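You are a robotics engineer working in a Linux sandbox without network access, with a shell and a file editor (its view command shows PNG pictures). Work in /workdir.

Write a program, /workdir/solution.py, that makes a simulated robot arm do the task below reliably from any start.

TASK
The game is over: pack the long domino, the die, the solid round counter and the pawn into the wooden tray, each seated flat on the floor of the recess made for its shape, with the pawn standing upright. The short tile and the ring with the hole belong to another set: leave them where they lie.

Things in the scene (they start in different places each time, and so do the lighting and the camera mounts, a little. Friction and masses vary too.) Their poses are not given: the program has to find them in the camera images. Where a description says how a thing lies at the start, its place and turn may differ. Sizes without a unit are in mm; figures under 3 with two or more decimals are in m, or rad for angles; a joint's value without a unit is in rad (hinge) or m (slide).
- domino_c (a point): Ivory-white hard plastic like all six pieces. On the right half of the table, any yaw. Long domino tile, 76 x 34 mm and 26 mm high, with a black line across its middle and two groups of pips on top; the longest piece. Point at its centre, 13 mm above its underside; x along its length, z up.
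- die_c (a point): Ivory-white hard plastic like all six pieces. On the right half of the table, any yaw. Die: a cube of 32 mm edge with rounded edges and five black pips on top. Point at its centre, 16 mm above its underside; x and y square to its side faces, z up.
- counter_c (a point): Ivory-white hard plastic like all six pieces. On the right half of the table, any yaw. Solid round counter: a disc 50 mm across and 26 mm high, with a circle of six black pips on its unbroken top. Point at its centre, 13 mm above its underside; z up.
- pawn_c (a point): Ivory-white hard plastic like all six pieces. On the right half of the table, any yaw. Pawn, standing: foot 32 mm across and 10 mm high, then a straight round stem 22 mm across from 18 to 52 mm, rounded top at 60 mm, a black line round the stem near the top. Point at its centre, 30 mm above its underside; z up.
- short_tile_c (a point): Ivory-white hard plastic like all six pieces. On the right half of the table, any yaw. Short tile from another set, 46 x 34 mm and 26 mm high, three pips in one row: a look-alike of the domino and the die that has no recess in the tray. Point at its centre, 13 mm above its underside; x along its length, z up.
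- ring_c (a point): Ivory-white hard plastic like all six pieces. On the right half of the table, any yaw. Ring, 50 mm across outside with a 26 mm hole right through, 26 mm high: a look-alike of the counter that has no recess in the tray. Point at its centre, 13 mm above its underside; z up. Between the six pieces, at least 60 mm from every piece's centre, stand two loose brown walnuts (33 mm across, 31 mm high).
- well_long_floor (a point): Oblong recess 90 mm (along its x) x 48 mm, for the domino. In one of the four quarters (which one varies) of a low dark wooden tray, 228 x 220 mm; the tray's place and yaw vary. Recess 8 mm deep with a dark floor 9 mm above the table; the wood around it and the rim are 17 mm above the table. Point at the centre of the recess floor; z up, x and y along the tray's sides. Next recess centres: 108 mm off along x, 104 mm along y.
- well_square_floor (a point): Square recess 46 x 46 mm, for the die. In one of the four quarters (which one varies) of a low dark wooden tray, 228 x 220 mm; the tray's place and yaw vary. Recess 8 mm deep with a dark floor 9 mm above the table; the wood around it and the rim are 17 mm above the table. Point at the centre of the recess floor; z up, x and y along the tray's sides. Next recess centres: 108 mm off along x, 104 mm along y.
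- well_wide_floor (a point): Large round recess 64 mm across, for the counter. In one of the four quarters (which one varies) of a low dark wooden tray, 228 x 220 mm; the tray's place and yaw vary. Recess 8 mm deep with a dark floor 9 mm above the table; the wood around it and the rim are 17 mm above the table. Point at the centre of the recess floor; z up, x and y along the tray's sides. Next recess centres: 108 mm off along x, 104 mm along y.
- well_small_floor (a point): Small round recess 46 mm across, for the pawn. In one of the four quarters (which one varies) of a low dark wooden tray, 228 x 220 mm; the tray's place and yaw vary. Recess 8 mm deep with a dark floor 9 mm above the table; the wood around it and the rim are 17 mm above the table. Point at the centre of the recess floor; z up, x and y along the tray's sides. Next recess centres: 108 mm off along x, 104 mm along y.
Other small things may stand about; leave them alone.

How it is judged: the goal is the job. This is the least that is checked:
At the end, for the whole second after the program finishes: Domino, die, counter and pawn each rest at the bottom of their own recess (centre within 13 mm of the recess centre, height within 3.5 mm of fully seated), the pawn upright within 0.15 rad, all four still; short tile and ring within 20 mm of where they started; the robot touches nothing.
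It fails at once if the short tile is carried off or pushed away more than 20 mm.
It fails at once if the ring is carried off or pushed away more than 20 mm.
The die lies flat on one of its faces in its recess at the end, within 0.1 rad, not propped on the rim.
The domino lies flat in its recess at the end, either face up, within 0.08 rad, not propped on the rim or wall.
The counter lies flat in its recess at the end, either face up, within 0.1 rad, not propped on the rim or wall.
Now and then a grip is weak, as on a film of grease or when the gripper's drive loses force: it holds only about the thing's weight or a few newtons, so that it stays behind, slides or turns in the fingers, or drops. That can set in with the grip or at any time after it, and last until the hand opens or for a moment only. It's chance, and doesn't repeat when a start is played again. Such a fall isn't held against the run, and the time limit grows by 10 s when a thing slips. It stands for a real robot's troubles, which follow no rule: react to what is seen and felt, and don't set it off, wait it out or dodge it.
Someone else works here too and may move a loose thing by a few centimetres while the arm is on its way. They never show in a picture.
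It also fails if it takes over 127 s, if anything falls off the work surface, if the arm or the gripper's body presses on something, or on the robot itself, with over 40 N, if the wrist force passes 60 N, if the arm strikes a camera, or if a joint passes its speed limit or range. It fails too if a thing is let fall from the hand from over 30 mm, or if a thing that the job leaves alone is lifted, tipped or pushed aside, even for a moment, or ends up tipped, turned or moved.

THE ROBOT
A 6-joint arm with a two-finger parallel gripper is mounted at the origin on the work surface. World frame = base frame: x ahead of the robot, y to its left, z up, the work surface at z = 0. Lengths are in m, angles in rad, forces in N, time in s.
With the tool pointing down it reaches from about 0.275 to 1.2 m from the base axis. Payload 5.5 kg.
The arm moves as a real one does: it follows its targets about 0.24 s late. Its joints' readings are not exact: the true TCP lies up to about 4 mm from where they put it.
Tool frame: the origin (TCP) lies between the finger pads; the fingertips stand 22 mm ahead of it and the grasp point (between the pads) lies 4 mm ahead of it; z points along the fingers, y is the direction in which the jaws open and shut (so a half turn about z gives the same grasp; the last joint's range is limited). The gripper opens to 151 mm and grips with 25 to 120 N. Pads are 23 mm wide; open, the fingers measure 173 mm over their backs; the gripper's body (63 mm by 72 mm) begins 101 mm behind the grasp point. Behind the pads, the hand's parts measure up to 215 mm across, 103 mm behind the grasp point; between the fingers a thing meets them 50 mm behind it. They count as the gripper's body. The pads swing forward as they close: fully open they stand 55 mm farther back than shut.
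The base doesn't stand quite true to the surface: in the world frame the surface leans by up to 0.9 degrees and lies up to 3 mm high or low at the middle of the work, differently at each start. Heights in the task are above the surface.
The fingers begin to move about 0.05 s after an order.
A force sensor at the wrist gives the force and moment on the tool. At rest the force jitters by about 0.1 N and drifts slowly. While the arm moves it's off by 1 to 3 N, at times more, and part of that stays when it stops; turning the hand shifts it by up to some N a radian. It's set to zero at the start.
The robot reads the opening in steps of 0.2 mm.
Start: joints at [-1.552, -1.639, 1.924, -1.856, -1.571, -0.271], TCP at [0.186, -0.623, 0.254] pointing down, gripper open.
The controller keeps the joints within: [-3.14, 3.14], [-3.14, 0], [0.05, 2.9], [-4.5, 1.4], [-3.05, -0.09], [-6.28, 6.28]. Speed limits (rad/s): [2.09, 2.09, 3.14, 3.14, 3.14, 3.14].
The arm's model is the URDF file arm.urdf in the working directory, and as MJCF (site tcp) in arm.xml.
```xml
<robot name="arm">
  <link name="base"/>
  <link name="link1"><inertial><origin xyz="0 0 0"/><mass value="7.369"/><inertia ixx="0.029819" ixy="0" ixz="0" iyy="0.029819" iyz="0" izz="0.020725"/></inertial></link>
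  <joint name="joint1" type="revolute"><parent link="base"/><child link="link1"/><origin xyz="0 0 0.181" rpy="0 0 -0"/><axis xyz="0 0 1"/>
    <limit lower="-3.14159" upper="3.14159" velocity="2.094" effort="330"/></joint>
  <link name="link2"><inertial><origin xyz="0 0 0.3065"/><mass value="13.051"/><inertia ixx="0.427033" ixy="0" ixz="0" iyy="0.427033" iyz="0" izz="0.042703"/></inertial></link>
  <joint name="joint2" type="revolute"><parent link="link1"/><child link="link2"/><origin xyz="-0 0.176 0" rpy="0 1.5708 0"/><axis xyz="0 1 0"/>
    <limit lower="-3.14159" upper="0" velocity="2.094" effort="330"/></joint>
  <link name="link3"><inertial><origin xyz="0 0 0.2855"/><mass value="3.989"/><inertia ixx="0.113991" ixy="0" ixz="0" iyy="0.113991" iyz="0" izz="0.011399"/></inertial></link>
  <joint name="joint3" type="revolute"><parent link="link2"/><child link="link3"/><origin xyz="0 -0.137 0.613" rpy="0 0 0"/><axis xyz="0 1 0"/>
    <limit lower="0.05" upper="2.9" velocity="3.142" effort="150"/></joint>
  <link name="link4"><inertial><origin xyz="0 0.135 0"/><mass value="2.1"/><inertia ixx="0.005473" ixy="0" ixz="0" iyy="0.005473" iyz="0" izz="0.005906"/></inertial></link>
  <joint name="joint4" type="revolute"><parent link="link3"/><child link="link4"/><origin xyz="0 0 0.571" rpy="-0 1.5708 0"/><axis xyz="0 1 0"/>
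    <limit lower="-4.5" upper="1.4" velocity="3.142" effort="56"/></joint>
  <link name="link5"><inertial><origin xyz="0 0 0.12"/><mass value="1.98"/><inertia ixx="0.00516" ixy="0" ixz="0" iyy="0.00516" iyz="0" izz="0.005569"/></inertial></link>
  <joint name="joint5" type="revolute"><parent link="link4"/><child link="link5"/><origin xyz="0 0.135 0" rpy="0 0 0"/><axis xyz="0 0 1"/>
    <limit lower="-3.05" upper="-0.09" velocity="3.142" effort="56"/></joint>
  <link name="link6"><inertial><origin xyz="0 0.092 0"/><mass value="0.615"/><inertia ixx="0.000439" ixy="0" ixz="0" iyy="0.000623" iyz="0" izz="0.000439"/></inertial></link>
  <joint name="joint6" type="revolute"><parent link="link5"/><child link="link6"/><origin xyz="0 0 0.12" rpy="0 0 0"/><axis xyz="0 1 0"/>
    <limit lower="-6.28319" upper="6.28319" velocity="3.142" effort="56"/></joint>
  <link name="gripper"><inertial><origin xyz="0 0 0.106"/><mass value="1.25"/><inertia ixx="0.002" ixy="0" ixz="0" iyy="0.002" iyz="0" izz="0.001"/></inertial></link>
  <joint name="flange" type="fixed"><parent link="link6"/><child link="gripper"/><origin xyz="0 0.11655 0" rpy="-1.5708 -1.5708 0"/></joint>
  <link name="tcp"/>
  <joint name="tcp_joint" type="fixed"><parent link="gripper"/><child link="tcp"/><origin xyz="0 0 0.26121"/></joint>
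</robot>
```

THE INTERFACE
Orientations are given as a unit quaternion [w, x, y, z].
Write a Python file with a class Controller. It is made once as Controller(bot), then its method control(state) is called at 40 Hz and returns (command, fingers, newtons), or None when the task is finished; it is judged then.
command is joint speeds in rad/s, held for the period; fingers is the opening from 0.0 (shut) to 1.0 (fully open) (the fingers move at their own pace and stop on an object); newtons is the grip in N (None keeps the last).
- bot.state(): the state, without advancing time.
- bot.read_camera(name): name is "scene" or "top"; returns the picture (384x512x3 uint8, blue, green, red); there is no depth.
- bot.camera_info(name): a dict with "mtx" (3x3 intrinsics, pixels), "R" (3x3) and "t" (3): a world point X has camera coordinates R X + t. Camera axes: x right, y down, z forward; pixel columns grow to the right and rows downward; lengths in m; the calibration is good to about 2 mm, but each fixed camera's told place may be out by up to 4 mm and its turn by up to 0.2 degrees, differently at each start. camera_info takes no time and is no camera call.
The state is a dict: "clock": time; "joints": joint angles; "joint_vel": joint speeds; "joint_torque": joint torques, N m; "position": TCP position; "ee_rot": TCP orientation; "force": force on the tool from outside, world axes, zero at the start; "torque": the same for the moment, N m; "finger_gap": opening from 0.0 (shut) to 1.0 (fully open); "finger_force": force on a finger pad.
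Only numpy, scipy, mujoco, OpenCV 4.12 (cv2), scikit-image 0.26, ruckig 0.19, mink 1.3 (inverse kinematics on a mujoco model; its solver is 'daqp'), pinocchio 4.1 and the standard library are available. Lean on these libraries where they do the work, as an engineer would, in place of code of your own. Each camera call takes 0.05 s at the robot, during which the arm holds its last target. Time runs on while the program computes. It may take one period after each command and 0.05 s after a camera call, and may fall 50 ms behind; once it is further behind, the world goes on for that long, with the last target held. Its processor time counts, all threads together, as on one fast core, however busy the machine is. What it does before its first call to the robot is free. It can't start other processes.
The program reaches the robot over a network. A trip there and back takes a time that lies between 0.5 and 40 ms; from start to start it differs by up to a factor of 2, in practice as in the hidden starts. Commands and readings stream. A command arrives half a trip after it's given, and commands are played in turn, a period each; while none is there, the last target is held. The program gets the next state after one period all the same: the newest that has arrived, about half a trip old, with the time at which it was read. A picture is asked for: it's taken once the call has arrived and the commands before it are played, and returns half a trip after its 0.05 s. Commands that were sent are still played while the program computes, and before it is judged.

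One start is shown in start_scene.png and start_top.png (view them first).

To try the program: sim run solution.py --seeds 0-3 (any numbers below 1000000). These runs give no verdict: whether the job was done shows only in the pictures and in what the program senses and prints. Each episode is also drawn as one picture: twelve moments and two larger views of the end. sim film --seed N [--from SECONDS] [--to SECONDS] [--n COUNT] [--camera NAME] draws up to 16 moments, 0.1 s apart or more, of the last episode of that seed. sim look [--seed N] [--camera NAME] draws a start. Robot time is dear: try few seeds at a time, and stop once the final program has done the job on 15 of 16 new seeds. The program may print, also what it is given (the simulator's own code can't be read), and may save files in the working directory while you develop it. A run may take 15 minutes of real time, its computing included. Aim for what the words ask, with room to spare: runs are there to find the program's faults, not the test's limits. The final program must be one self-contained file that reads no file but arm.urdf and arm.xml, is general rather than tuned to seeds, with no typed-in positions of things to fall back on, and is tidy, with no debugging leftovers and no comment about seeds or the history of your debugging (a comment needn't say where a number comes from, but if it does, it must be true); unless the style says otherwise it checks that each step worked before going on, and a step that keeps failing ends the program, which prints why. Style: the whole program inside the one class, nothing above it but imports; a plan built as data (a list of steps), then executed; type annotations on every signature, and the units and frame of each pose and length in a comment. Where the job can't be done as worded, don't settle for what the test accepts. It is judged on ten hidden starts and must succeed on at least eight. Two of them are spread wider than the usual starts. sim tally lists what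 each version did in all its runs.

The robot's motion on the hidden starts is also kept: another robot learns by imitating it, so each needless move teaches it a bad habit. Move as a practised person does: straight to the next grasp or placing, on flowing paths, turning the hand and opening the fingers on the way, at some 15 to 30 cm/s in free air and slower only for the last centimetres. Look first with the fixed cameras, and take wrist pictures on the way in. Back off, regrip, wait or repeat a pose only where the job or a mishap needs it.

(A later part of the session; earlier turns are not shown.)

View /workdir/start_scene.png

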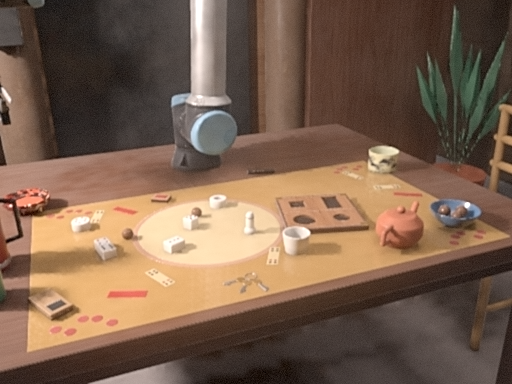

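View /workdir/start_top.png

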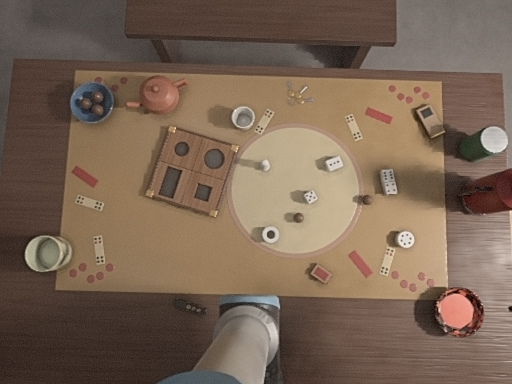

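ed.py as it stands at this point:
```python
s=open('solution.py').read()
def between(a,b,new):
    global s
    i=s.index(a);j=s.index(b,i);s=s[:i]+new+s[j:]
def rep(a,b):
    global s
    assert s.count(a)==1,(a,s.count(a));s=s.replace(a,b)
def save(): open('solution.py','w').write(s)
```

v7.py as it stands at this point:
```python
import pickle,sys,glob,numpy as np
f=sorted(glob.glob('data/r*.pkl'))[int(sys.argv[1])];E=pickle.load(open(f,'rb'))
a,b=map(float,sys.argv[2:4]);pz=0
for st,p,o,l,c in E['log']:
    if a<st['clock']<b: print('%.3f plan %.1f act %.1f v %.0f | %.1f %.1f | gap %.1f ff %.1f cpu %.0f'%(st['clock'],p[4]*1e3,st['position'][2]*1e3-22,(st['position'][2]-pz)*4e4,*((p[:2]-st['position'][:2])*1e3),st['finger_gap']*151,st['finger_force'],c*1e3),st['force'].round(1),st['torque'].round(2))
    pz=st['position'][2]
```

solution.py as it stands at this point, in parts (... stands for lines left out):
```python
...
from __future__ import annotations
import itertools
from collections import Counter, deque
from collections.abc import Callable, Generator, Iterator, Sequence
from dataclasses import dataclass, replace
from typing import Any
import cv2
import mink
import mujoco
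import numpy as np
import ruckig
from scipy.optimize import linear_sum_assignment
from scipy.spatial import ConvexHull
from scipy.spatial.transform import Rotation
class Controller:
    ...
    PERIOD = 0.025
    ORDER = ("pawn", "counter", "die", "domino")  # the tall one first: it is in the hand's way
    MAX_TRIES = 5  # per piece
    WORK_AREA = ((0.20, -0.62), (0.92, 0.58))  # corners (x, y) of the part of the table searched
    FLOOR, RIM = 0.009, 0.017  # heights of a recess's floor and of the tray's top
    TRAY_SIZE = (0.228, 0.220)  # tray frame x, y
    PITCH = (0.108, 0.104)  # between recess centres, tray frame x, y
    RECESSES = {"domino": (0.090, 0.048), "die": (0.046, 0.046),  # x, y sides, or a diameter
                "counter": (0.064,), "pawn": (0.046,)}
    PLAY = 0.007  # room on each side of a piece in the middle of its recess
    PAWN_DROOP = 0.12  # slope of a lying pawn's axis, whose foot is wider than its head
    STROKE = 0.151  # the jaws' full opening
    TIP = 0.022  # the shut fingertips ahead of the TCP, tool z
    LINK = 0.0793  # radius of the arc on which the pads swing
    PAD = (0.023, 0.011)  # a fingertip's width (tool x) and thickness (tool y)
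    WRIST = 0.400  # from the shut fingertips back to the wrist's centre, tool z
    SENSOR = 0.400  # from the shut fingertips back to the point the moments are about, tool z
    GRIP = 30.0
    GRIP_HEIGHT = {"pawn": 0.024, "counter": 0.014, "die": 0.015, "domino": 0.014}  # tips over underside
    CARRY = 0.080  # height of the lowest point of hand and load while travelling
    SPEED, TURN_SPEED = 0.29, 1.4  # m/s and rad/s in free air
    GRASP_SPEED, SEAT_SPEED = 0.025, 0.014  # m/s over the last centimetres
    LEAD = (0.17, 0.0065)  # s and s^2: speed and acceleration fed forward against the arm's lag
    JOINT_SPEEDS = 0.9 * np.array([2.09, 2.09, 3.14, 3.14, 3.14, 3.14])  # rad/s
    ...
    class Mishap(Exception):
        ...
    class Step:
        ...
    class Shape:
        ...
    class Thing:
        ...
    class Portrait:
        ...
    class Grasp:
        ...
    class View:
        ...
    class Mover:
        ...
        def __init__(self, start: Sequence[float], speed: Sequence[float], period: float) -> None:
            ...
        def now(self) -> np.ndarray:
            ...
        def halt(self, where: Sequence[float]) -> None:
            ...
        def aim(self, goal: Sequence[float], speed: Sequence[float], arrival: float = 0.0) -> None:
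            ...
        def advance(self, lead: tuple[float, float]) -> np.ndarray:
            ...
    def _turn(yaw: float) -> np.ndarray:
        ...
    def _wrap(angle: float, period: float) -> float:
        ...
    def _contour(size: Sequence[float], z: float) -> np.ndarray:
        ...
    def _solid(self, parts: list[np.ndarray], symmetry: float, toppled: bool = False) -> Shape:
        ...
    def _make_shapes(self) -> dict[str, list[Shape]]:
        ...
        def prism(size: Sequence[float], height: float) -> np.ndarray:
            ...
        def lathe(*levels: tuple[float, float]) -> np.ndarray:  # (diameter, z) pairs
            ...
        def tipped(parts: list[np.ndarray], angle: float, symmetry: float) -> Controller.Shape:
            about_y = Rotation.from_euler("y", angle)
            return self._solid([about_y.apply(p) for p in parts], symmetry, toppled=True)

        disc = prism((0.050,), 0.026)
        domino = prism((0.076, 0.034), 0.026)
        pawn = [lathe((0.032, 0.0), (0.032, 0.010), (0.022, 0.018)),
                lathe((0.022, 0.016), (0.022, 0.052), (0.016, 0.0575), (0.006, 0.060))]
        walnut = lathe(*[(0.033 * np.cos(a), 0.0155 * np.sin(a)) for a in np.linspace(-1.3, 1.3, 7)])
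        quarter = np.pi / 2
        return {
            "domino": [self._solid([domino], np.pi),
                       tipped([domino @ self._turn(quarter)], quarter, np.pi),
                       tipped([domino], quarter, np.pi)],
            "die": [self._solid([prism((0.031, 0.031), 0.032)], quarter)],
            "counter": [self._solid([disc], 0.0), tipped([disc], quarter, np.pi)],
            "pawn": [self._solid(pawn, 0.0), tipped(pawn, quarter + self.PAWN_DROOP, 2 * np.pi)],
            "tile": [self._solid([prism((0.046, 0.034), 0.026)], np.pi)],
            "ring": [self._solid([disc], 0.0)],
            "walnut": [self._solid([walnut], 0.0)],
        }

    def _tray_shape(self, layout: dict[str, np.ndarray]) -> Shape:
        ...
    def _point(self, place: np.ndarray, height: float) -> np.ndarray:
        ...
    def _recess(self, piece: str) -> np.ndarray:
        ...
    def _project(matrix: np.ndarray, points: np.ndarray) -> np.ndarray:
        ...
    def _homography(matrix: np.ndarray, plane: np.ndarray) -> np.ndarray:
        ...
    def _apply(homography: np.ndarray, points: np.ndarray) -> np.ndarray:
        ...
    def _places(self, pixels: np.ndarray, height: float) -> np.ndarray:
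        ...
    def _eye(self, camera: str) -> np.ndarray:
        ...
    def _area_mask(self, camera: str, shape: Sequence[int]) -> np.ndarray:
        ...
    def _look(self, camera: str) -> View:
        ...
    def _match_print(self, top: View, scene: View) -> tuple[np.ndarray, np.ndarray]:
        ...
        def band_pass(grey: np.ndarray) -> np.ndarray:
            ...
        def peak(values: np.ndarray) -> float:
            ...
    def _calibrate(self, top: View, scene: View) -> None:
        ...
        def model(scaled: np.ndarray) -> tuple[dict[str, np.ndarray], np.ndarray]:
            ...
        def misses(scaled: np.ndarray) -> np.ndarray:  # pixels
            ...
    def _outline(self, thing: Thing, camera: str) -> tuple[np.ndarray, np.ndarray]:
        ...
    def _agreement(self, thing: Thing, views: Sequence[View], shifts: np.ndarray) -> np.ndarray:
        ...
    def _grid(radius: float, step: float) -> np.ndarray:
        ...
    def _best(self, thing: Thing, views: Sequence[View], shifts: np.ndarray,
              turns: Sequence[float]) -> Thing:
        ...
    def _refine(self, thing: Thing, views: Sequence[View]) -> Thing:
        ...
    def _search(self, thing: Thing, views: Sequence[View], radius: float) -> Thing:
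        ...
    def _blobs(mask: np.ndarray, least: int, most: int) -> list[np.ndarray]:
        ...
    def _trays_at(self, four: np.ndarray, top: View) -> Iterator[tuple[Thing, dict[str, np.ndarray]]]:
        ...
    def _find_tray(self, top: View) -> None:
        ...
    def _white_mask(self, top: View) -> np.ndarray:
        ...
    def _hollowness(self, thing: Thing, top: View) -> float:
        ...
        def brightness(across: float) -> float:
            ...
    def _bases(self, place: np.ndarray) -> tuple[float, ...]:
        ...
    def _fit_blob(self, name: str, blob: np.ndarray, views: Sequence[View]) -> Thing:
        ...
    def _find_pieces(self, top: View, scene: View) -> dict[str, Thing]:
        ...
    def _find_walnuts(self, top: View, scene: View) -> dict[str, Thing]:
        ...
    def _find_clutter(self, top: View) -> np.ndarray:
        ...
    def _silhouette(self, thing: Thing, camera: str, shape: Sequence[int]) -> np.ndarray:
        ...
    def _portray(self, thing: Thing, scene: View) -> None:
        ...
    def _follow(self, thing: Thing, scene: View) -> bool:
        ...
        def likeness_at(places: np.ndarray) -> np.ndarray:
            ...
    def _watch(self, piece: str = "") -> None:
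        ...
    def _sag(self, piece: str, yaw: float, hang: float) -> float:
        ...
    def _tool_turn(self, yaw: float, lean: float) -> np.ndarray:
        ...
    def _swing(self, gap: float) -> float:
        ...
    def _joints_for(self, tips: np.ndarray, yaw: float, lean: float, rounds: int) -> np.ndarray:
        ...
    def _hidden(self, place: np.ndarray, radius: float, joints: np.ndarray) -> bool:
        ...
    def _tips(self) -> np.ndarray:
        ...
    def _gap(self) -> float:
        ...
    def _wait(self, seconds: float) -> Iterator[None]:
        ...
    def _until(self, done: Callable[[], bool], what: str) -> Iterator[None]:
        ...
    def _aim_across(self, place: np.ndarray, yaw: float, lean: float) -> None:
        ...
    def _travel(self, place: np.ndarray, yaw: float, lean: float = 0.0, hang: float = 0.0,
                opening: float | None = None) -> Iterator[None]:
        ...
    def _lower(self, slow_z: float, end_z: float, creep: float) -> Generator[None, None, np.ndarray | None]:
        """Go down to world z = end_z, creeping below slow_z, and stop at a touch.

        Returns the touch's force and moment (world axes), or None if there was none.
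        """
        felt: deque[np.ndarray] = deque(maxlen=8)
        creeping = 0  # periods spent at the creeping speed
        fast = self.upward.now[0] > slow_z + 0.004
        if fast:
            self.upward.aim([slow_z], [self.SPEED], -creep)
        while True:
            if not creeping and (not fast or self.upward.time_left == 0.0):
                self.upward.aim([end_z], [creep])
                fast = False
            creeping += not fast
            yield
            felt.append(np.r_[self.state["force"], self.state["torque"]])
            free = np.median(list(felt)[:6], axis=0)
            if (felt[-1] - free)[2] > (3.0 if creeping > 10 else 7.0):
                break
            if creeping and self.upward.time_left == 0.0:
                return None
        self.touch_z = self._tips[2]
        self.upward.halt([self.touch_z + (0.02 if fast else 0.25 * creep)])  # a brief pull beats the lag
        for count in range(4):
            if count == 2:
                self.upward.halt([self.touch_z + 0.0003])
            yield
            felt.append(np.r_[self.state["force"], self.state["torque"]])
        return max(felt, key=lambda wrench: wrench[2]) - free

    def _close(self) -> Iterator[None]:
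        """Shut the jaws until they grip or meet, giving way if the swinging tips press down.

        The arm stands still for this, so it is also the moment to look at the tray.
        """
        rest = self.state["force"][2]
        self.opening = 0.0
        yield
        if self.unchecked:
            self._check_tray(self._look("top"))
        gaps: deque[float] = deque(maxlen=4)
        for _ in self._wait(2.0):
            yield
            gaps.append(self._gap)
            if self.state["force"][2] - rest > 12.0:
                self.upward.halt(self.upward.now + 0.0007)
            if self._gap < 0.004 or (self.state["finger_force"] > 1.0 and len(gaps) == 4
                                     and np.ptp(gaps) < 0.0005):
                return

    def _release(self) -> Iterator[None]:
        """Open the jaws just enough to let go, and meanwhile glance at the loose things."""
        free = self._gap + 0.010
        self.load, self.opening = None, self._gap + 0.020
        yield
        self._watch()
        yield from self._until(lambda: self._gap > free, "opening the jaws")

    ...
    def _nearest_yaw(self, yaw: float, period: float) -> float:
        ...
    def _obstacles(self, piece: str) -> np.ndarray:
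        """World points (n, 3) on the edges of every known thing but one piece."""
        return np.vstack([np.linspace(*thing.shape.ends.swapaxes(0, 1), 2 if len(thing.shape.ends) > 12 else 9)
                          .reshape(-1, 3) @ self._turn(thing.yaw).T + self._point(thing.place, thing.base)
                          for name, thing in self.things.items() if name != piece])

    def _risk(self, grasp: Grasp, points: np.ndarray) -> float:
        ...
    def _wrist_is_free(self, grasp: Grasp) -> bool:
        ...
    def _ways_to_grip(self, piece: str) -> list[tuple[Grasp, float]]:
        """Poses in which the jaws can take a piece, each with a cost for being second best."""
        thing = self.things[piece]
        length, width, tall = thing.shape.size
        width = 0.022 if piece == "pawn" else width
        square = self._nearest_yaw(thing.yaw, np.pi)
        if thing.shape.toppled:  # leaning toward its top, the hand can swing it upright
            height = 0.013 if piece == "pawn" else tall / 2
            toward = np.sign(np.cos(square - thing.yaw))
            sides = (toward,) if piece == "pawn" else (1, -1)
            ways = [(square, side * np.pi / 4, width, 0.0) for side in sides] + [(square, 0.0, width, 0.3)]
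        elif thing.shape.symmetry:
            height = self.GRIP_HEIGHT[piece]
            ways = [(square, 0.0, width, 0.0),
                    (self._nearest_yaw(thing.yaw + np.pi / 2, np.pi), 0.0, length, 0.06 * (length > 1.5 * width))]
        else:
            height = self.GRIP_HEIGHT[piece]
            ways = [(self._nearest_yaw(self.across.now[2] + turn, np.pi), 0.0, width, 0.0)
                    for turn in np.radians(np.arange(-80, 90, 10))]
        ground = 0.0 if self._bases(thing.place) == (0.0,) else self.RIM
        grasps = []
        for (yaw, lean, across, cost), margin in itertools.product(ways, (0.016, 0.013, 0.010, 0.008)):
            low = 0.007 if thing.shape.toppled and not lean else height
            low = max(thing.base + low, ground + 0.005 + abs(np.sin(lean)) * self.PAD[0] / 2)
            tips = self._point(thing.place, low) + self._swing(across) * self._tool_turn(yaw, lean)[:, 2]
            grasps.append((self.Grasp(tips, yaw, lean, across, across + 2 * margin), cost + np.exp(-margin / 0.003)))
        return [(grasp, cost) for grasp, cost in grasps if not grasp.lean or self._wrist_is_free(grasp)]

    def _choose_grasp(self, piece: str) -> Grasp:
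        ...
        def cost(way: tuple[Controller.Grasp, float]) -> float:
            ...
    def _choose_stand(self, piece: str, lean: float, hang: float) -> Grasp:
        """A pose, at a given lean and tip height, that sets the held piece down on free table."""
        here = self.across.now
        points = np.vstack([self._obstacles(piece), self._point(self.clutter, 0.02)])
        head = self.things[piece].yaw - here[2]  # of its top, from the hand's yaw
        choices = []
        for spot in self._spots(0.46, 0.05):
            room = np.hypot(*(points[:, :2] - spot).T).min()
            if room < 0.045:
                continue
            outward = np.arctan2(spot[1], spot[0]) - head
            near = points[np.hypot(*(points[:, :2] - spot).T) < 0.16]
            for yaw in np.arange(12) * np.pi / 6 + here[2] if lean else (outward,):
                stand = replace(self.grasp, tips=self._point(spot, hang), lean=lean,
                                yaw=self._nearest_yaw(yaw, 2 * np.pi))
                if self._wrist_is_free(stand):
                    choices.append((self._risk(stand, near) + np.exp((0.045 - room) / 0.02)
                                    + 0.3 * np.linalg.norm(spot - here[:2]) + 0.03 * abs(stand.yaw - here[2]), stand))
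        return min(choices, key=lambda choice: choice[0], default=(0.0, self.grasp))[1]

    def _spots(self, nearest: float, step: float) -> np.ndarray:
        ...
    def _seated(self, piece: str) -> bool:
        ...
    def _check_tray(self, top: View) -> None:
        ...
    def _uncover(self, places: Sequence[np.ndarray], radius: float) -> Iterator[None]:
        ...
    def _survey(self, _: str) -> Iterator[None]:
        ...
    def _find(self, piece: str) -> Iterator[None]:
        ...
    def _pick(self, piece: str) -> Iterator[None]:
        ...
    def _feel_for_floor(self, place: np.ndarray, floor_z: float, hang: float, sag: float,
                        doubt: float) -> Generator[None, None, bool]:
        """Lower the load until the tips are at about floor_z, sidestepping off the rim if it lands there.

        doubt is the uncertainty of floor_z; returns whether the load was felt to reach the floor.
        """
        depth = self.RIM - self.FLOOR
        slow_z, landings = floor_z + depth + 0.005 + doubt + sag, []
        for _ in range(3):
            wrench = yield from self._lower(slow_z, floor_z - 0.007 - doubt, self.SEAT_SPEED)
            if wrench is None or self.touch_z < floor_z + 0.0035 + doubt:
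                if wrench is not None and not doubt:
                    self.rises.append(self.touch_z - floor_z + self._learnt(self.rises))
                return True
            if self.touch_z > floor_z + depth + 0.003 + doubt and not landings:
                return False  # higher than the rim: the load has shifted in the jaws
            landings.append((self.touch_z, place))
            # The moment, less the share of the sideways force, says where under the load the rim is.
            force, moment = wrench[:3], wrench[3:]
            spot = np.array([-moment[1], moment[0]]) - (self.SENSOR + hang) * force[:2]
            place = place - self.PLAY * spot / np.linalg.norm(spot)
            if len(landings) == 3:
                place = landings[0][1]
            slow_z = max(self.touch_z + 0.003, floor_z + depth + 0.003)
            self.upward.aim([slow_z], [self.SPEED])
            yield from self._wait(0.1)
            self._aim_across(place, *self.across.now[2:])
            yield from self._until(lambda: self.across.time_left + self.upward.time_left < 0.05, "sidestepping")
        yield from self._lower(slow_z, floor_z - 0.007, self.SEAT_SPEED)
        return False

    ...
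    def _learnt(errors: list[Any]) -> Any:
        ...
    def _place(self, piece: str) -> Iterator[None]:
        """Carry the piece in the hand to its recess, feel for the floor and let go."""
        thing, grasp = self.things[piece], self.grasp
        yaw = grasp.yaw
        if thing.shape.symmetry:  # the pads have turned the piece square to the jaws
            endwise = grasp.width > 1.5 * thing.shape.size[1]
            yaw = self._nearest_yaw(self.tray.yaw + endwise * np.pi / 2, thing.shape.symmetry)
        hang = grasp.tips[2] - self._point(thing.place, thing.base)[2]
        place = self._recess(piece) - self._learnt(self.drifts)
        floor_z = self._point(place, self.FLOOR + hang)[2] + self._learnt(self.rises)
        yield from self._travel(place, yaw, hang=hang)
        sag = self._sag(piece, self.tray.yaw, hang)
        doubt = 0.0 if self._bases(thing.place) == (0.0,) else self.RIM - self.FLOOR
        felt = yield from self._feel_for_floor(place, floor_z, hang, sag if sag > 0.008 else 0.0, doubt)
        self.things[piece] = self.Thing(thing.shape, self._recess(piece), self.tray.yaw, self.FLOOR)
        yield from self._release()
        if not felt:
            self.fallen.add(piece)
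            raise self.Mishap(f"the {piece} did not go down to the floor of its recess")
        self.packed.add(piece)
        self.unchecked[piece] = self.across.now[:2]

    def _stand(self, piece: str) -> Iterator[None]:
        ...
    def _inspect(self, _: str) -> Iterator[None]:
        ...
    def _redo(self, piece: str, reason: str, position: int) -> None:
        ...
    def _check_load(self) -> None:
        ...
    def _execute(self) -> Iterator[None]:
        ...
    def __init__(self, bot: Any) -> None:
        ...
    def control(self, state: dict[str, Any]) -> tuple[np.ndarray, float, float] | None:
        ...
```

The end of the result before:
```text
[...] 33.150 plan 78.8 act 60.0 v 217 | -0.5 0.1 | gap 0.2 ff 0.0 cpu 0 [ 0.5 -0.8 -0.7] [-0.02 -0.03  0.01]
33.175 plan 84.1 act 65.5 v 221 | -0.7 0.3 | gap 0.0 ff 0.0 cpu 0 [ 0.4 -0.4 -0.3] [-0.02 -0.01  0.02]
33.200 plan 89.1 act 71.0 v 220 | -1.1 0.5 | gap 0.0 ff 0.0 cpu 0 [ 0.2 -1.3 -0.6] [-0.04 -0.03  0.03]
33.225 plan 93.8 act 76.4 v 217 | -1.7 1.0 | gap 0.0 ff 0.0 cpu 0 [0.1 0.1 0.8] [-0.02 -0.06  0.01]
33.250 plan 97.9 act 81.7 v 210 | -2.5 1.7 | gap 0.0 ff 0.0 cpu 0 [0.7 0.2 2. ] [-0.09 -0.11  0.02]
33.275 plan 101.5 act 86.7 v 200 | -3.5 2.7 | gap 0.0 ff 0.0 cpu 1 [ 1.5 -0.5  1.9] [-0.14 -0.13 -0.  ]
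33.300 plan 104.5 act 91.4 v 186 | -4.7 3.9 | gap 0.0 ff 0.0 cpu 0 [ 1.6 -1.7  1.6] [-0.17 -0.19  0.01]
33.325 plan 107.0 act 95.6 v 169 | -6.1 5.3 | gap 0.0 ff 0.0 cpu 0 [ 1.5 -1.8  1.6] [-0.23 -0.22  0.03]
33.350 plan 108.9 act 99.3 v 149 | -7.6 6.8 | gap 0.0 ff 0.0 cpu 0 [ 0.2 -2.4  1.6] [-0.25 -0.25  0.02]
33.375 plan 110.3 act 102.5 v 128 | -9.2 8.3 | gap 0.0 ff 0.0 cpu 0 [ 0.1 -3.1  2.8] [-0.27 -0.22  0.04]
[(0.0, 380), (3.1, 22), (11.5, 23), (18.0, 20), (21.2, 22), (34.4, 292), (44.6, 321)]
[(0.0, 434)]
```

```bash
cd /workdir; python - <<'E'
from ed import *
between("    def _close(","    def _release(",'''    def _close(self) -> Iterator[None]:
        """Shut the jaws until they grip or meet, giving way if the swinging tips press down.

        The arm stands still while the grip builds up, so that is the moment to look at the tray.
        """
        rest = self.state["force"][2]
        for _ in self._wait(2.0):
            self.opening = max(0.0, self.opening - 0.11 * self.PERIOD)
            yield
            if self.state["force"][2] - rest > 12.0:
                self.upward.halt(self.upward.now + 0.0007)
            if self.state["finger_force"] > 3.0 or self.opening == 0.0:
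                break
        self.opening = 0.0
        yield
        self._check_tray(self._look("top"))
        gaps = [np.inf, np.inf]
        while abs(gaps[-2] - self._gap) > 0.0005 and len(gaps) < 40:
            gaps.append(self._gap)
            yield

''')
rep('''        return max(felt, key=lambda wrench: wrench[2]) - free
''','''        pressed = np.array(felt) - free
        return pressed[pressed[:, 2] > 0.5 * pressed[:, 2].max()].mean(0)
''')
rep('''        ground = 0.0 if self._bases(thing.place) == (0.0,) else self.RIM
''','''        if thing.base and piece != "pawn" and not thing.shape.toppled:
            height = 0.0  # it may be in a recess or on the rim: grip it as low as the rim allows
        ground = self.RIM + 0.003 if thing.base else 0.0
''')
rep('''        """World points (n, 3) on the edges of every known thing but one piece."""
        return np.vstack([np.linspace(*thing.shape.ends.swapaxes(0, 1), 2 if len(thing.shape.ends) > 12 else 9)
                          .reshape(-1, 3) @ self._turn(thing.yaw).T + self._point(thing.place, thing.base)
                          for name, thing in self.things.items() if name != piece])
''','''        """World points (n, 3) on the edges of the things around a piece, the tray among them."""
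        things = [thing for name, thing in self.things.items() if name != piece]
        if not self.things[piece].base:
            things.append(replace(self.tray, shape=self.shapes["tray"][0]))
        return np.vstack([np.linspace(*thing.shape.ends.swapaxes(0, 1), 2 if len(thing.shape.ends) > 12 else 24)
                          .reshape(-1, 3) @ self._turn(thing.yaw).T + self._point(thing.place, thing.base)
                          for thing in things])
''')
rep('''            "walnut": [self._solid([walnut], 0.0)],
''','''            "walnut": [self._solid([walnut], 0.0)],
            "tray": [self._solid([prism(self.TRAY_SIZE, self.RIM)], np.pi)],
''')
rep("            if room < 0.045:\n","            if room < 0.045 or self._bases(spot) != (0.0,):\n")
rep('''        hang = grasp.tips[2] - self._point(thing.place, thing.base)[2]
        place = self._recess''','''        doubt = (self.RIM - self.FLOOR) / 2 if thing.base else 0.0  # it lay on the rim, a floor or both
        hang = grasp.tips[2] - self._point(thing.place, self.FLOOR + doubt if thing.base else 0.0)[2]
        place = self._recess''')
rep('''        doubt = 0.0 if self._bases(thing.place) == (0.0,) else self.RIM - self.FLOOR
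''','')
rep("self.rises.append(self.touch_z - floor_z + self._learnt(self.rises))","self.rises.append(self.touch_z - floor_z + self._learnt(self.rises))")
rep('''            place = place - self.PLAY * spot / np.linalg.norm(spot)
''','''            axes = self._turn(self.tray.yaw)[:2, :2]
            side = axes @ (spot @ axes / np.array(self.shapes[self.load][0].size[:2]) ** 2)
            place = place - self.PLAY * side / np.linalg.norm(side)
''')
save()
E
cat > inj_top.py <<'E'

class Controller(Controller):
    def _place(s,piece):
        s.done=getattr(s,'done',set())
        rng=np.random.default_rng(int(s.tray.place[0]*1e3))
        if piece in s.done or piece not in WHICH: 
            yield from super()._place(piece);return
        s.done.add(piece)
        lean=1.0 if piece=='pawn' else 1.05
        st=s._choose_stand(piece,lean*rng.choice([-1,1]),.03)
        if ONTRAY: st=replace(st,tips=s._point(s.tray.place+rng.uniform(-.05,.05,2),.047),yaw=s._nearest_yaw(np.pi*(st.lean<0)+rng.uniform(-1.2,1.2),2*np.pi))
        yield from s._travel(st.tips[:2],st.yaw,st.lean,.04)
        yield from s._lower(st.tips[2]+.015,st.tips[2]-.02,.014)
        s.load=None;s.opening=s._gap+.03
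        yield from s._wait(.6)
        s.things[piece].place=st.tips[:2];s.fallen.add(piece)
        raise s.Mishap('INJECTED topple '+piece)
    def _ways_to_grip(s,piece):
        w=super()._ways_to_grip(piece)
        if piece=='domino' and piece in WHICH and piece not in getattr(s,'done',()): w=[x for x in w if x[0].width>.06]
        return w
    def _find_pieces(s,*a):
        f=super()._find_pieces(*a)
        print('  found',{n:(t.place.round(3).tolist(),round(float(t.yaw),2),t.base,int(t.shape.toppled),round(t.score,2)) for n,t in f.items() if n in s.fallen});return f
WHICH=('pawn','domino');ONTRAY=False
E
python mk.py inj_top.py; sim run dev.py --seeds 7-8
```

```text
seed 7: ran (74.14 s, 2.12 s of it while the program computed)
  peaks (forces smoothed over 0.04 s; joint_speed as a share of its limit): {'wrist_N': 21.6, 'joint_speed': 0.46}
  printed:
      found {}
      0.0 grasp pawn [ 0.659 -0.231  0.023] yaw -1.28 lean 0.00 0.022 0.054
      9.3 touch pawn 7.0 [-0.99  1.06  7.59 -2.3  -0.55 -0.16] [ 0.65 -0.22]
    9.9 s: INJECTED topple pawn
      found {'pawn': ([0.64, -0.203], 2.06, 0.0, 1, 0.35)}
      12.5 grasp pawn [ 0.64  -0.204  0.012] yaw -1.08 lean -0.79 0.022 0.054
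      22.0 touch pawn 8.6 [-1.66 -1.02 14.35  3.74  2.49  0.64] [ 0.65 -0.22]
      22.1 follow ['domino'] [0. 0.] False
      22.1 follow ['walnut 1'] [0. 0.] False
      found {'pawn': ([0.647, -0.223], 0.0, 0.0, 0, 0.38)}
      24.6 grasp pawn [ 0.647 -0.223  0.023] yaw -1.08 lean 0.00 0.022 0.054
      30.1 sag -0
      31.9 touch pawn -0.5 [-3.41 -0.9  17.91 -0.44  1.39  0.  ] [0.4813 0.2572]
      32.0 grasp counter [ 0.431 -0.038  0.01 ] yaw -1.08 lean 0.00 0.05 0.082
      35.4 seat pawn [-2.7 -4.7] yaw 0.0 score 0.82 base 0.009 True
      36.8 sag 2
      38.5 touch counter 0.5 [-4.98 -0.43 21.25 -0.12  2.09 -0.02] [0.4639 0.1584]
      38.7 grasp die [ 0.526 -0.391  0.01 ] yaw -1.14 lean 0.00 0.031 0.063
      42.9 seat counter [-1.3  1. ] yaw 0.0 score 0.90 base 0.009 True
      45.5 sag -0
      47.2 touch die 0.4 [-2.13  0.16 15.25  0.13  1.03  0.01] [0.5705 0.1379]
      47.3 grasp domino [ 0.472 -0.324  0.002] yaw -2.35 lean 0.00 0.076 0.108
      51.3 seat die [-3.  -2.3] yaw 3.1 score 0.69 base 0.009 True
    51.7 s: the domino slipped out of the jaws
      found {'domino': ([0.47, -0.321], 2.36, 0.0, 0, 0.55)}
      52.9 grasp domino [ 0.47  -0.321  0.01 ] yaw -0.79 lean 0.00 0.034 0.06
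      59.2 sag 8
      60.3 touch domino 8.1 [-1.39  0.22  7.14 -0.03  0.27  0.01] [0.5908 0.2407]
      61.1 touch domino 8.4 [-1.47 -0.42  6.   -0.04  0.2  -0.01] [0.5868 0.2465]
      62.0 touch domino 8.3 [-0.77  0.06  6.83  0.01  0.19 -0.  ] [0.5832 0.2405]
      62.8 touch domino 8.2 [-1.53 -0.11  6.62 -0.02  0.26 -0.  ] [0.5908 0.2407]
    62.9 s: the domino did not go down to the floor of its recess
      found {'domino': ([0.588, 0.239], 2.91, 0.009, 0, 0.59)}
      64.6 grasp domino [0.588 0.239 0.028] yaw -0.23 lean 0.00 0.034 0.066
      68.1 sag 14
      70.9 touch domino 7.9 [-4.5  -0.28 18.48 -0.19  1.63 -0.01] [0.5908 0.2407]
      72.7 seat domino [2.3 0.6] yaw 1.1 score 0.72 base 0.009 True
    All four pieces are seated in the tray.
    r1799221085.652.pkl
seed 8: stopped at 137.01 s: out of time (137.01 s, 10.13 s of it while the program computed)
  peaks (forces smoothed over 0.04 s; joint_speed as a share of its limit): {'wrist_N': 14.29, 'joint_speed': 0.41}; upsets: ['domino was moved 16 mm at 2.4 s']
  printed:
      found {}
      0.0 grasp pawn [ 0.566 -0.165  0.022] yaw -1.28 lean 0.00 0.022 0.054
      2.8 follow ['domino'] [ 9. 14.] True
      2.8 follow ['walnut 2'] [0. 0.] False
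      2.8 grasp pawn [ 0.566 -0.165  0.022] yaw -1.28 lean 0.00 0.022 0.054
      9.3 touch pawn 7.0 [-1.29  1.78  7.74 -2.37 -0.62 -0.09] [ 0.45 -0.12]
    9.9 s: INJECTED topple pawn
      found {}
      found {'pawn': ([0.443, -0.102], 1.86, 0.0, 1, 0.33)}
      16.1 grasp pawn [ 0.443 -0.102  0.006] yaw -1.28 lean 0.00 0.022 0.054
      25.7 touch pawn 8.4 [-2.78 -2.41 16.01 -0.83  1.4  -0.01] [0.45 0.38]
      found {'pawn': ([0.44, 0.37], 0.67, 0.0, 1, 0.67)}
      28.1 grasp pawn [0.44  0.37  0.005] yaw -2.47 lean 0.00 0.022 0.054
      35.0 touch pawn 8.1 [-2.59 -2.08 13.78 -0.75  1.25 -0.01] [0.45 0.38]
      found {'pawn': ([0.451, 0.38], 0.73, 0.0, 1, 0.67)}
      37.3 grasp pawn [0.451 0.38  0.005] yaw -2.41 lean 0.00 0.022 0.054
      44.3 touch pawn 8.1 [-2.75 -1.52 13.01 -0.71  1.22 -0.  ] [0.45 0.38]
      found {'pawn': ([0.451, 0.38], 0.73, 0.0, 1, 0.67)}
      46.6 grasp pawn [0.451 0.38  0.005] yaw -2.41 lean 0.00 0.022 0.054
      53.5 touch pawn 8.1 [-2.67 -1.53 13.84 -0.72  1.2  -0.01] [0.45 0.38]
      found {'pawn': ([0.451, 0.38], 0.72, 0.0, 1, 0.67)}
      55.9 grasp pawn [0.451 0.38  0.005] yaw -2.42 lean 0.00 0.022 0.054
      62.9 touch pawn 8.1 [-3.27 -2.01 13.26 -0.71  1.21 -0.02] [0.45 0.38]
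      found {'pawn': ([0.451, 0.379], 0.71, 0.0, 1, 0.68)}
      65.2 grasp pawn [0.451 0.379 0.005] yaw -2.43 lean 0.00 0.022 0.054
      72.1 touch pawn 8.1 [-2.73 -1.09 13.6  -0.7   1.21 -0.02] [0.45 0.38]
      found {'pawn': ([0.451, 0.38], 0.72, 0.0, 1, 0.67)}
      74.5 grasp pawn [0.451 0.38  0.005] yaw -2.42 lean 0.00 0.022 0.054
      81.5 touch pawn 8.1 [-2.91 -1.13 13.1  -0.71  1.21 -0.01] [0.45 0.38]
      found {'pawn': ([0.451, 0.379], 0.73, 0.0, 1, 0.67)}
      83.8 grasp pawn [0.451 0.379 0.005] yaw -2.41 lean 0.00 0.022 0.054
      90.8 touch pawn 8.1 [-2.8  -0.92 13.18 -0.71  1.2  -0.  ] [0.45 0.38]
      found {'pawn': ([0.451, 0.38], 0.71, 0.0, 1, 0.67)}
      93.1 grasp pawn [0.451 0.38  0.005] yaw -2.43 lean 0.00 0.022 0.054
      100.1 touch pawn 8.1 [-2.5  -1.71 13.13 -0.72  1.2  -0.  ] [0.45 0.38]
      found {'pawn': ([0.451, 0.379], 0.72, 0.0, 1, 0.67)}
      102.4 grasp pawn [0.451 0.379 0.005] yaw -2.42 lean 0.00 0.022 0.054
      109.4 touch pawn 8.1 [-2.88 -1.37 13.71 -0.71  1.19 -0.02] [0.45 0.38]
      found {'pawn': ([0.451, 0.38], 0.72, 0.0, 1, 0.67)}
      111.8 grasp pawn [0.451 0.38  0.005] yaw -2.42 lean 0.00 0.022 0.054
      118.8 touch pawn 8.1 [-2.7  -1.52 13.45 -0.72  1.24  0.  ] [0.45 0.38]
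      found {'pawn': ([0.451, 0.379], 0.73, 0.0, 1, 0.67)}
      121.1 grasp pawn [0.451 0.379 0.005] yaw -2.41 lean 0.00 0.022 0.054
      128.1 touch pawn 8.1 [-2.4  -1.54 13.56 -0.7   1.19 -0.01] [0.45 0.38]
      found {'pawn': ([0.451, 0.379], 0.71, 0.0, 1, 0.67)}
      130.4 grasp pawn [0.451 0.379 0.005] yaw -2.43 lean 0.00 0.022 0.054
seed 7 drawn, picture: /workdir/pics/film_36_7.png
seed 8 drawn, picture: /workdir/pics/film_36_8.png
2 run
```

```bash
cd /workdir; python v7.py -1 50.8 61 | awk 'NR%6==0' | cut -c1-110; sim film --seed 8 --from 10 --to 16 --n 4 --camera top; sim film --seed 7 --from 14 --to 24 --n 12
```

```text
50.942 plan 1.7 act 1.9 v -2 | 0.1 -0.1 | gap 107.9 ff 0.0 cpu 0 [ 0.  -0.4  0. ] [ 0.01 -0.01 -0.  ]
51.092 plan 1.7 act 1.7 v -0 | 0.0 -0.0 | gap 92.4 ff 0.0 cpu 0 [-0.  -0.3 -0. ] [-0.   -0.01 -0.01]
51.242 plan 1.7 act 1.7 v 1 | -0.0 0.0 | gap 75.9 ff 5.0 cpu 1 [-3.8  2.2  5.9] [ 0.57  0.82 -0.01]
51.442 plan 2.6 act 2.0 v 0 | -0.2 0.3 | gap 75.1 ff 34.1 cpu 0 [ 0.4 -1.   1.4] [-0.22 -0.21 -0.01]
51.592 plan 15.8 act 6.7 v 72 | 0.2 -0.2 | gap 75.9 ff 4.2 cpu 0 [-0.3 -0.9 -2.3] [-0.06 -0.08 -0.  ]
51.742 plan 47.6 act 28.6 v 198 | 0.0 0.0 | gap 61.7 ff 0.0 cpu 8 [ 0.4 -0.5 -2.8] [ 0.  0. -0.]
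51.892 plan 85.1 act 64.3 v 250 | -0.3 0.5 | gap 24.2 ff 0.0 cpu 0 [-0.   0.1  0.8] [0.   0.01 0.  ]
52.042 plan 109.8 act 97.1 v 180 | 5.7 -3.9 | gap 0.0 ff 0.0 cpu 0 [-1.1  0.7  1.8] [0.18 0.2  0.  ]
52.192 plan 114.8 act 113.3 v 57 | 15.2 -11.1 | gap 0.0 ff 0.0 cpu 0 [-1.9  1.5 -0.4] [0.19 0.22 0.  ]
52.342 plan 108.7 act 112.9 v -32 | 19.1 -13.8 | gap 0.0 ff 0.0 cpu 1 [-0.7 -2.  -0.2] [ 0.02  0.03 -0.02]
52.492 plan 107.0 act 108.7 v -12 | 18.5 -13.3 | gap -0.0 ff 0.0 cpu 0 [-0.7 -3.1 -0.3] [-0.05 -0.08  0.02]
52.642 plan 107.0 act 108.0 v -5 | 10.3 -7.2 | gap -0.0 ff 0.0 cpu 0 [ 0.6 -0.8  0.9] [-0.17 -0.27 -0.  ]
52.792 plan 107.0 act 107.3 v -4 | 2.2 -1.4 | gap -0.0 ff 0.0 cpu 0 [ 0.9 -1.6 -0.2] [-0.13 -0.17  0.  ]
52.942 plan 107.0 act 107.0 v -1 | 0.5 -0.3 | gap 0.0 ff 0.0 cpu 303 [ 0.1 -0.5 -0.2] [ 0.01 -0.02 -0.01]
53.483 plan 102.9 act 106.0 v -21 | -1.5 1.3 | gap 14.4 ff 0.0 cpu 0 [ 0.3 -0.1  0.9] [-0.04 -0.07 -0.  ]
53.633 plan 95.4 act 99.4 v -48 | -5.2 4.0 | gap 38.3 ff 0.0 cpu 0 [ 1.  -0.   0.2] [-0.08 -0.1  -0.01]
53.783 plan 89.6 act 92.3 v -44 | -8.7 6.8 | gap 59.8 ff 0.0 cpu 0 [ 0.6 -2.7 -0.4] [-0.05 -0.08 -0.01]
53.933 plan 89.4 act 89.8 v -1 | -9.6 7.4 | gap 60.1 ff 0.0 cpu 0 [0.6 0.6 1.9] [-0.01 -0.02  0.01]
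54.083 plan 89.4 act 89.8 v -0 | -9.8 7.6 | gap 60.1 ff 0.0 cpu 0 [ 1.7 -0.3 -0.5] [ 0.01 -0.   -0.  ]
54.233 plan 89.4 act 89.8 v -0 | -9.8 7.7 | gap 60.1 ff 0.0 cpu 0 [ 0.9  1.2 -0.8] [-0.01 -0.02 -0.01]
54.383 plan 89.4 act 89.8 v 0 | -9.8 7.7 | gap 60.1 ff 0.0 cpu 0 [-1.   0.9 -0.6] [ 0.01  0.01 -0.01]
54.533 plan 89.4 act 89.8 v -0 | -9.4 7.3 | gap 60.1 ff 0.0 cpu 0 [-0.   0.1 -0.1] [0.03 0.01 0.  ]
54.683 plan 89.4 act 89.7 v -1 | -6.3 4.9 | gap 60.1 ff 0.0 cpu 13 [-0.6  0.7 -0.7] [0.09 0.09 0.01]
54.892 plan 84.3 act 88.5 v -23 | -0.8 0.7 | gap 60.1 ff 0.0 cpu 0 [-0.4 -0.1 -0. ] [0.09 0.08 0.01]
55.042 plan 63.0 act 75.8 v -133 | -0.2 0.3 | gap 60.1 ff 0.0 cpu 1 [-0.7 -0.1  1.5] [ 0.03 -0.   -0.01]
55.192 plan 37.6 act 51.0 v -173 | -0.3 0.5 | gap 60.1 ff 0.0 cpu 0 [-0.5 -0.3 -0.9] [-0.   -0.01  0.01]
55.342 plan 25.3 act 30.8 v -93 | -0.0 0.1 | gap 60.1 ff 0.0 cpu 0 [-0.1  0.1 -1.5] [0.02 0.01 0.02]
55.492 plan 21.3 act 23.9 v -29 | 0.0 -0.0 | gap 60.1 ff 0.0 cpu 0 [-0.4  0.4 -0. ] [ 0.    0.   -0.01]
55.642 plan 17.6 act 19.8 v -26 | -0.0 0.0 | gap 60.1 ff 0.0 cpu 0 [0.  0.2 0.2] [ 0.01 -0.01  0.01]
55.792 plan 13.8 act 16.0 v -25 | -0.0 0.0 | gap 60.1 ff 0.0 cpu 0 [ 0.1 -0.6 -0.7] [ 0.   -0.02 -0.  ]
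55.942 plan 10.2 act 12.2 v -25 | -0.0 0.0 | gap 60.1 ff 0.0 cpu 0 [0.  0.1 0.1] [ 0.01 -0.   -0.01]
56.092 plan 9.6 act 9.8 v -4 | 0.1 -0.1 | gap 60.1 ff 0.0 cpu 0 [-0.3  0.3 -0.4] [0.02 0.01 0.  ]
56.242 plan 9.6 act 9.6 v -1 | 0.0 -0.0 | gap 47.1 ff 0.0 cpu 0 [-0.1  0.1 -0.4] [-0.   -0.01 -0.01]
56.392 plan 10.3 act 9.9 v 12 | -0.2 0.3 | gap 32.5 ff 30.4 cpu 9 [ 1.7 -0.6  1.9] [-0.13 -0.33  0.01]
56.592 plan 12.1 act 10.1 v 4 | 0.0 -0.1 | gap 32.5 ff 30.3 cpu 0 [-0.2 -0.  -1.8] [ 0.05  0.01 -0.  ]
56.742 plan 28.5 act 17.4 v 93 | 0.3 -0.3 | gap 32.5 ff 30.3 cpu 0 [-0.6 -0.8 -2.8] [ 0.02 -0.   -0.  ]
56.892 plan 59.3 act 41.5 v 198 | -0.1 0.1 | gap 32.5 ff 30.3 cpu 0 [ 1.4  0.6 -1.9] [ 0.01 -0.02 -0.01]
57.042 plan 86.7 act 72.2 v 193 | -0.0 3.2 | gap 32.5 ff 30.3 cpu 0 [ 0.1 -1.9 -0.3] [-0.14  0.01 -0.01]
57.192 plan 96.7 act 92.2 v 81 | 1.7 12.1 | gap 32.5 ff 30.3 cpu 0 [-1.4 -3.   1. ] [-0.28  0.07 -0.01]
57.342 plan 97.1 act 96.4 v 7 | 3.6 20.8 | gap 32.5 ff 30.3 cpu 0 [ 0.8 -2.1 -1.7] [-0.22  0.05 -0.01]
57.492 plan 97.1 act 96.9 v 2 | 3.8 23.6 | gap 33.5 ff 10.4 cpu 0 [-0.6  0.4 -1. ] [ 0.02 -0.01  0.  ]
57.642 plan 97.1 act 97.0 v 0 | 3.7 24.0 | gap 31.8 ff 36.3 cpu 0 [ 1.2 -1.1 -2.5] [ 0.02 -0.02 -0.  ]
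57.792 plan 97.1 act 97.0 v -0 | 3.7 24.2 | gap 31.8 ff 36.3 cpu 0 [-0.9  0.3 -2.1] [ 0.03 -0.01 -0.  ]
57.942 plan 97.1 act 97.0 v -0 | 3.7 24.3 | gap 31.8 ff 36.3 cpu 0 [ 1.8  0.1 -1.4] [ 0.03 -0.01 -0.01]
58.092 plan 97.1 act 97.0 v 0 | 3.7 24.5 | gap 31.8 ff 36.3 cpu 0 [-0.5  2.1 -1.2] [ 0.04 -0.01  0.01]
58.242 plan 97.1 act 97.0 v -1 | 3.7 24.6 | gap 31.8 ff 36.3 cpu 0 [-1.4 -1.1 -0.8] [ 0.02 -0.01 -0.01]
58.392 plan 97.1 act 97.1 v 1 | 3.8 24.8 | gap 31.8 ff 36.3 cpu 0 [ 0.7  0.4 -2.5] [ 0.03 -0.   -0.01]
58.542 plan 97.1 act 97.1 v 0 | 3.8 24.9 | gap 31.8 ff 36.3 cpu 0 [-0.8 -0.1 -0.5] [ 0.04 -0.   -0.  ]
58.692 plan 97.1 act 97.2 v 0 | 3.8 25.0 | gap 31.8 ff 36.3 cpu 0 [ 2.1 -1.1 -0.7] [ 0.03  0.01 -0.01]
58.842 plan 97.1 act 97.3 v 0 | 3.9 25.1 | gap 31.8 ff 36.3 cpu 0 [-0.  -0.9 -0.8] [0.05 0.01 0.  ]
58.992 plan 97.1 act 97.3 v 1 | 3.6 23.9 | gap 31.8 ff 36.3 cpu 0 [ 1.3  1.8 -1.3] [ 0.14 -0.04 -0.01]
59.192 plan 97.0 act 97.2 v -3 | 0.6 6.9 | gap 31.8 ff 36.3 cpu 0 [ 0.6  1.4 -1.5] [ 0.36 -0.06  0.  ]
59.342 plan 89.5 act 95.2 v -36 | -0.1 2.1 | gap 31.8 ff 36.3 cpu 1 [-0.9  0.4  0.4] [ 0.28 -0.03  0.01]
59.492 plan 67.3 act 80.0 v -145 | -0.6 -0.3 | gap 31.8 ff 36.3 cpu 1 [-0.8 -1.5 -0.6] [0.07 0.02 0.01]
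59.642 plan 46.0 act 56.6 v -150 | -0.3 -0.1 | gap 31.8 ff 36.3 cpu 0 [ 0.   0.1 -0.6] [ 0.04 -0.02 -0.01]
59.792 plan 39.3 act 42.2 v -52 | 0.3 0.0 | gap 31.8 ff 36.3 cpu 0 [-0.1  0.  -2.7] [0.05 0.02 0.01]
59.942 plan 37.2 act 38.6 v -17 | 0.1 0.0 | gap 31.8 ff 36.3 cpu 0 [-0.3  0.1 -1.1] [ 0.04 -0.01 -0.01]
60.092 plan 35.1 act 36.3 v -15 | 0.1 0.0 | gap 31.8 ff 36.3 cpu 0 [-0.2  0.1 -1.1] [ 0.04 -0.   -0.01]
60.242 plan 37.7 act 34.2 v -12 | 0.0 -0.0 | gap 31.8 ff 36.8 cpu 0 [-1.4  0.1  3.1] [0.03 0.28 0.01]
60.392 plan 34.9 act 34.3 v 8 | -0.4 -0.0 | gap 31.8 ff 36.6 cpu 0 [0.4 0.3 1.6] [ 0.04 -0.37  0.01]
60.542 plan 37.2 act 36.1 v 19 | -0.8 1.4 | gap 31.8 ff 36.3 cpu 0 [ 0.4 -0.4 -1.4] [-0.06 -0.05  0.01]
60.692 plan 37.2 act 37.0 v 0 | -1.2 1.7 | gap 31.8 ff 36.3 cpu 0 [-0.7  0.8 -1.6] [ 0.11  0.05 -0.  ]
60.842 plan 36.1 act 36.9 v -4 | -0.1 0.2 | gap 31.8 ff 36.3 cpu 0 [-0.1 -0.2 -0.9] [0.05 0.   0.  ]
60.992 plan 34.0 act 35.1 v -14 | 0.1 0.0 | gap 31.8 ff 36.3 cpu 0 [-0.2 -0.3 -1.2] [0.05 0.01 0.01]
picture: /workdir/pics/part_0_8.png
picture: /workdir/pics/part_1_7.png
```

View /workdir/pics/part_0_8.png

View /workdir/pics/part_1_7.png

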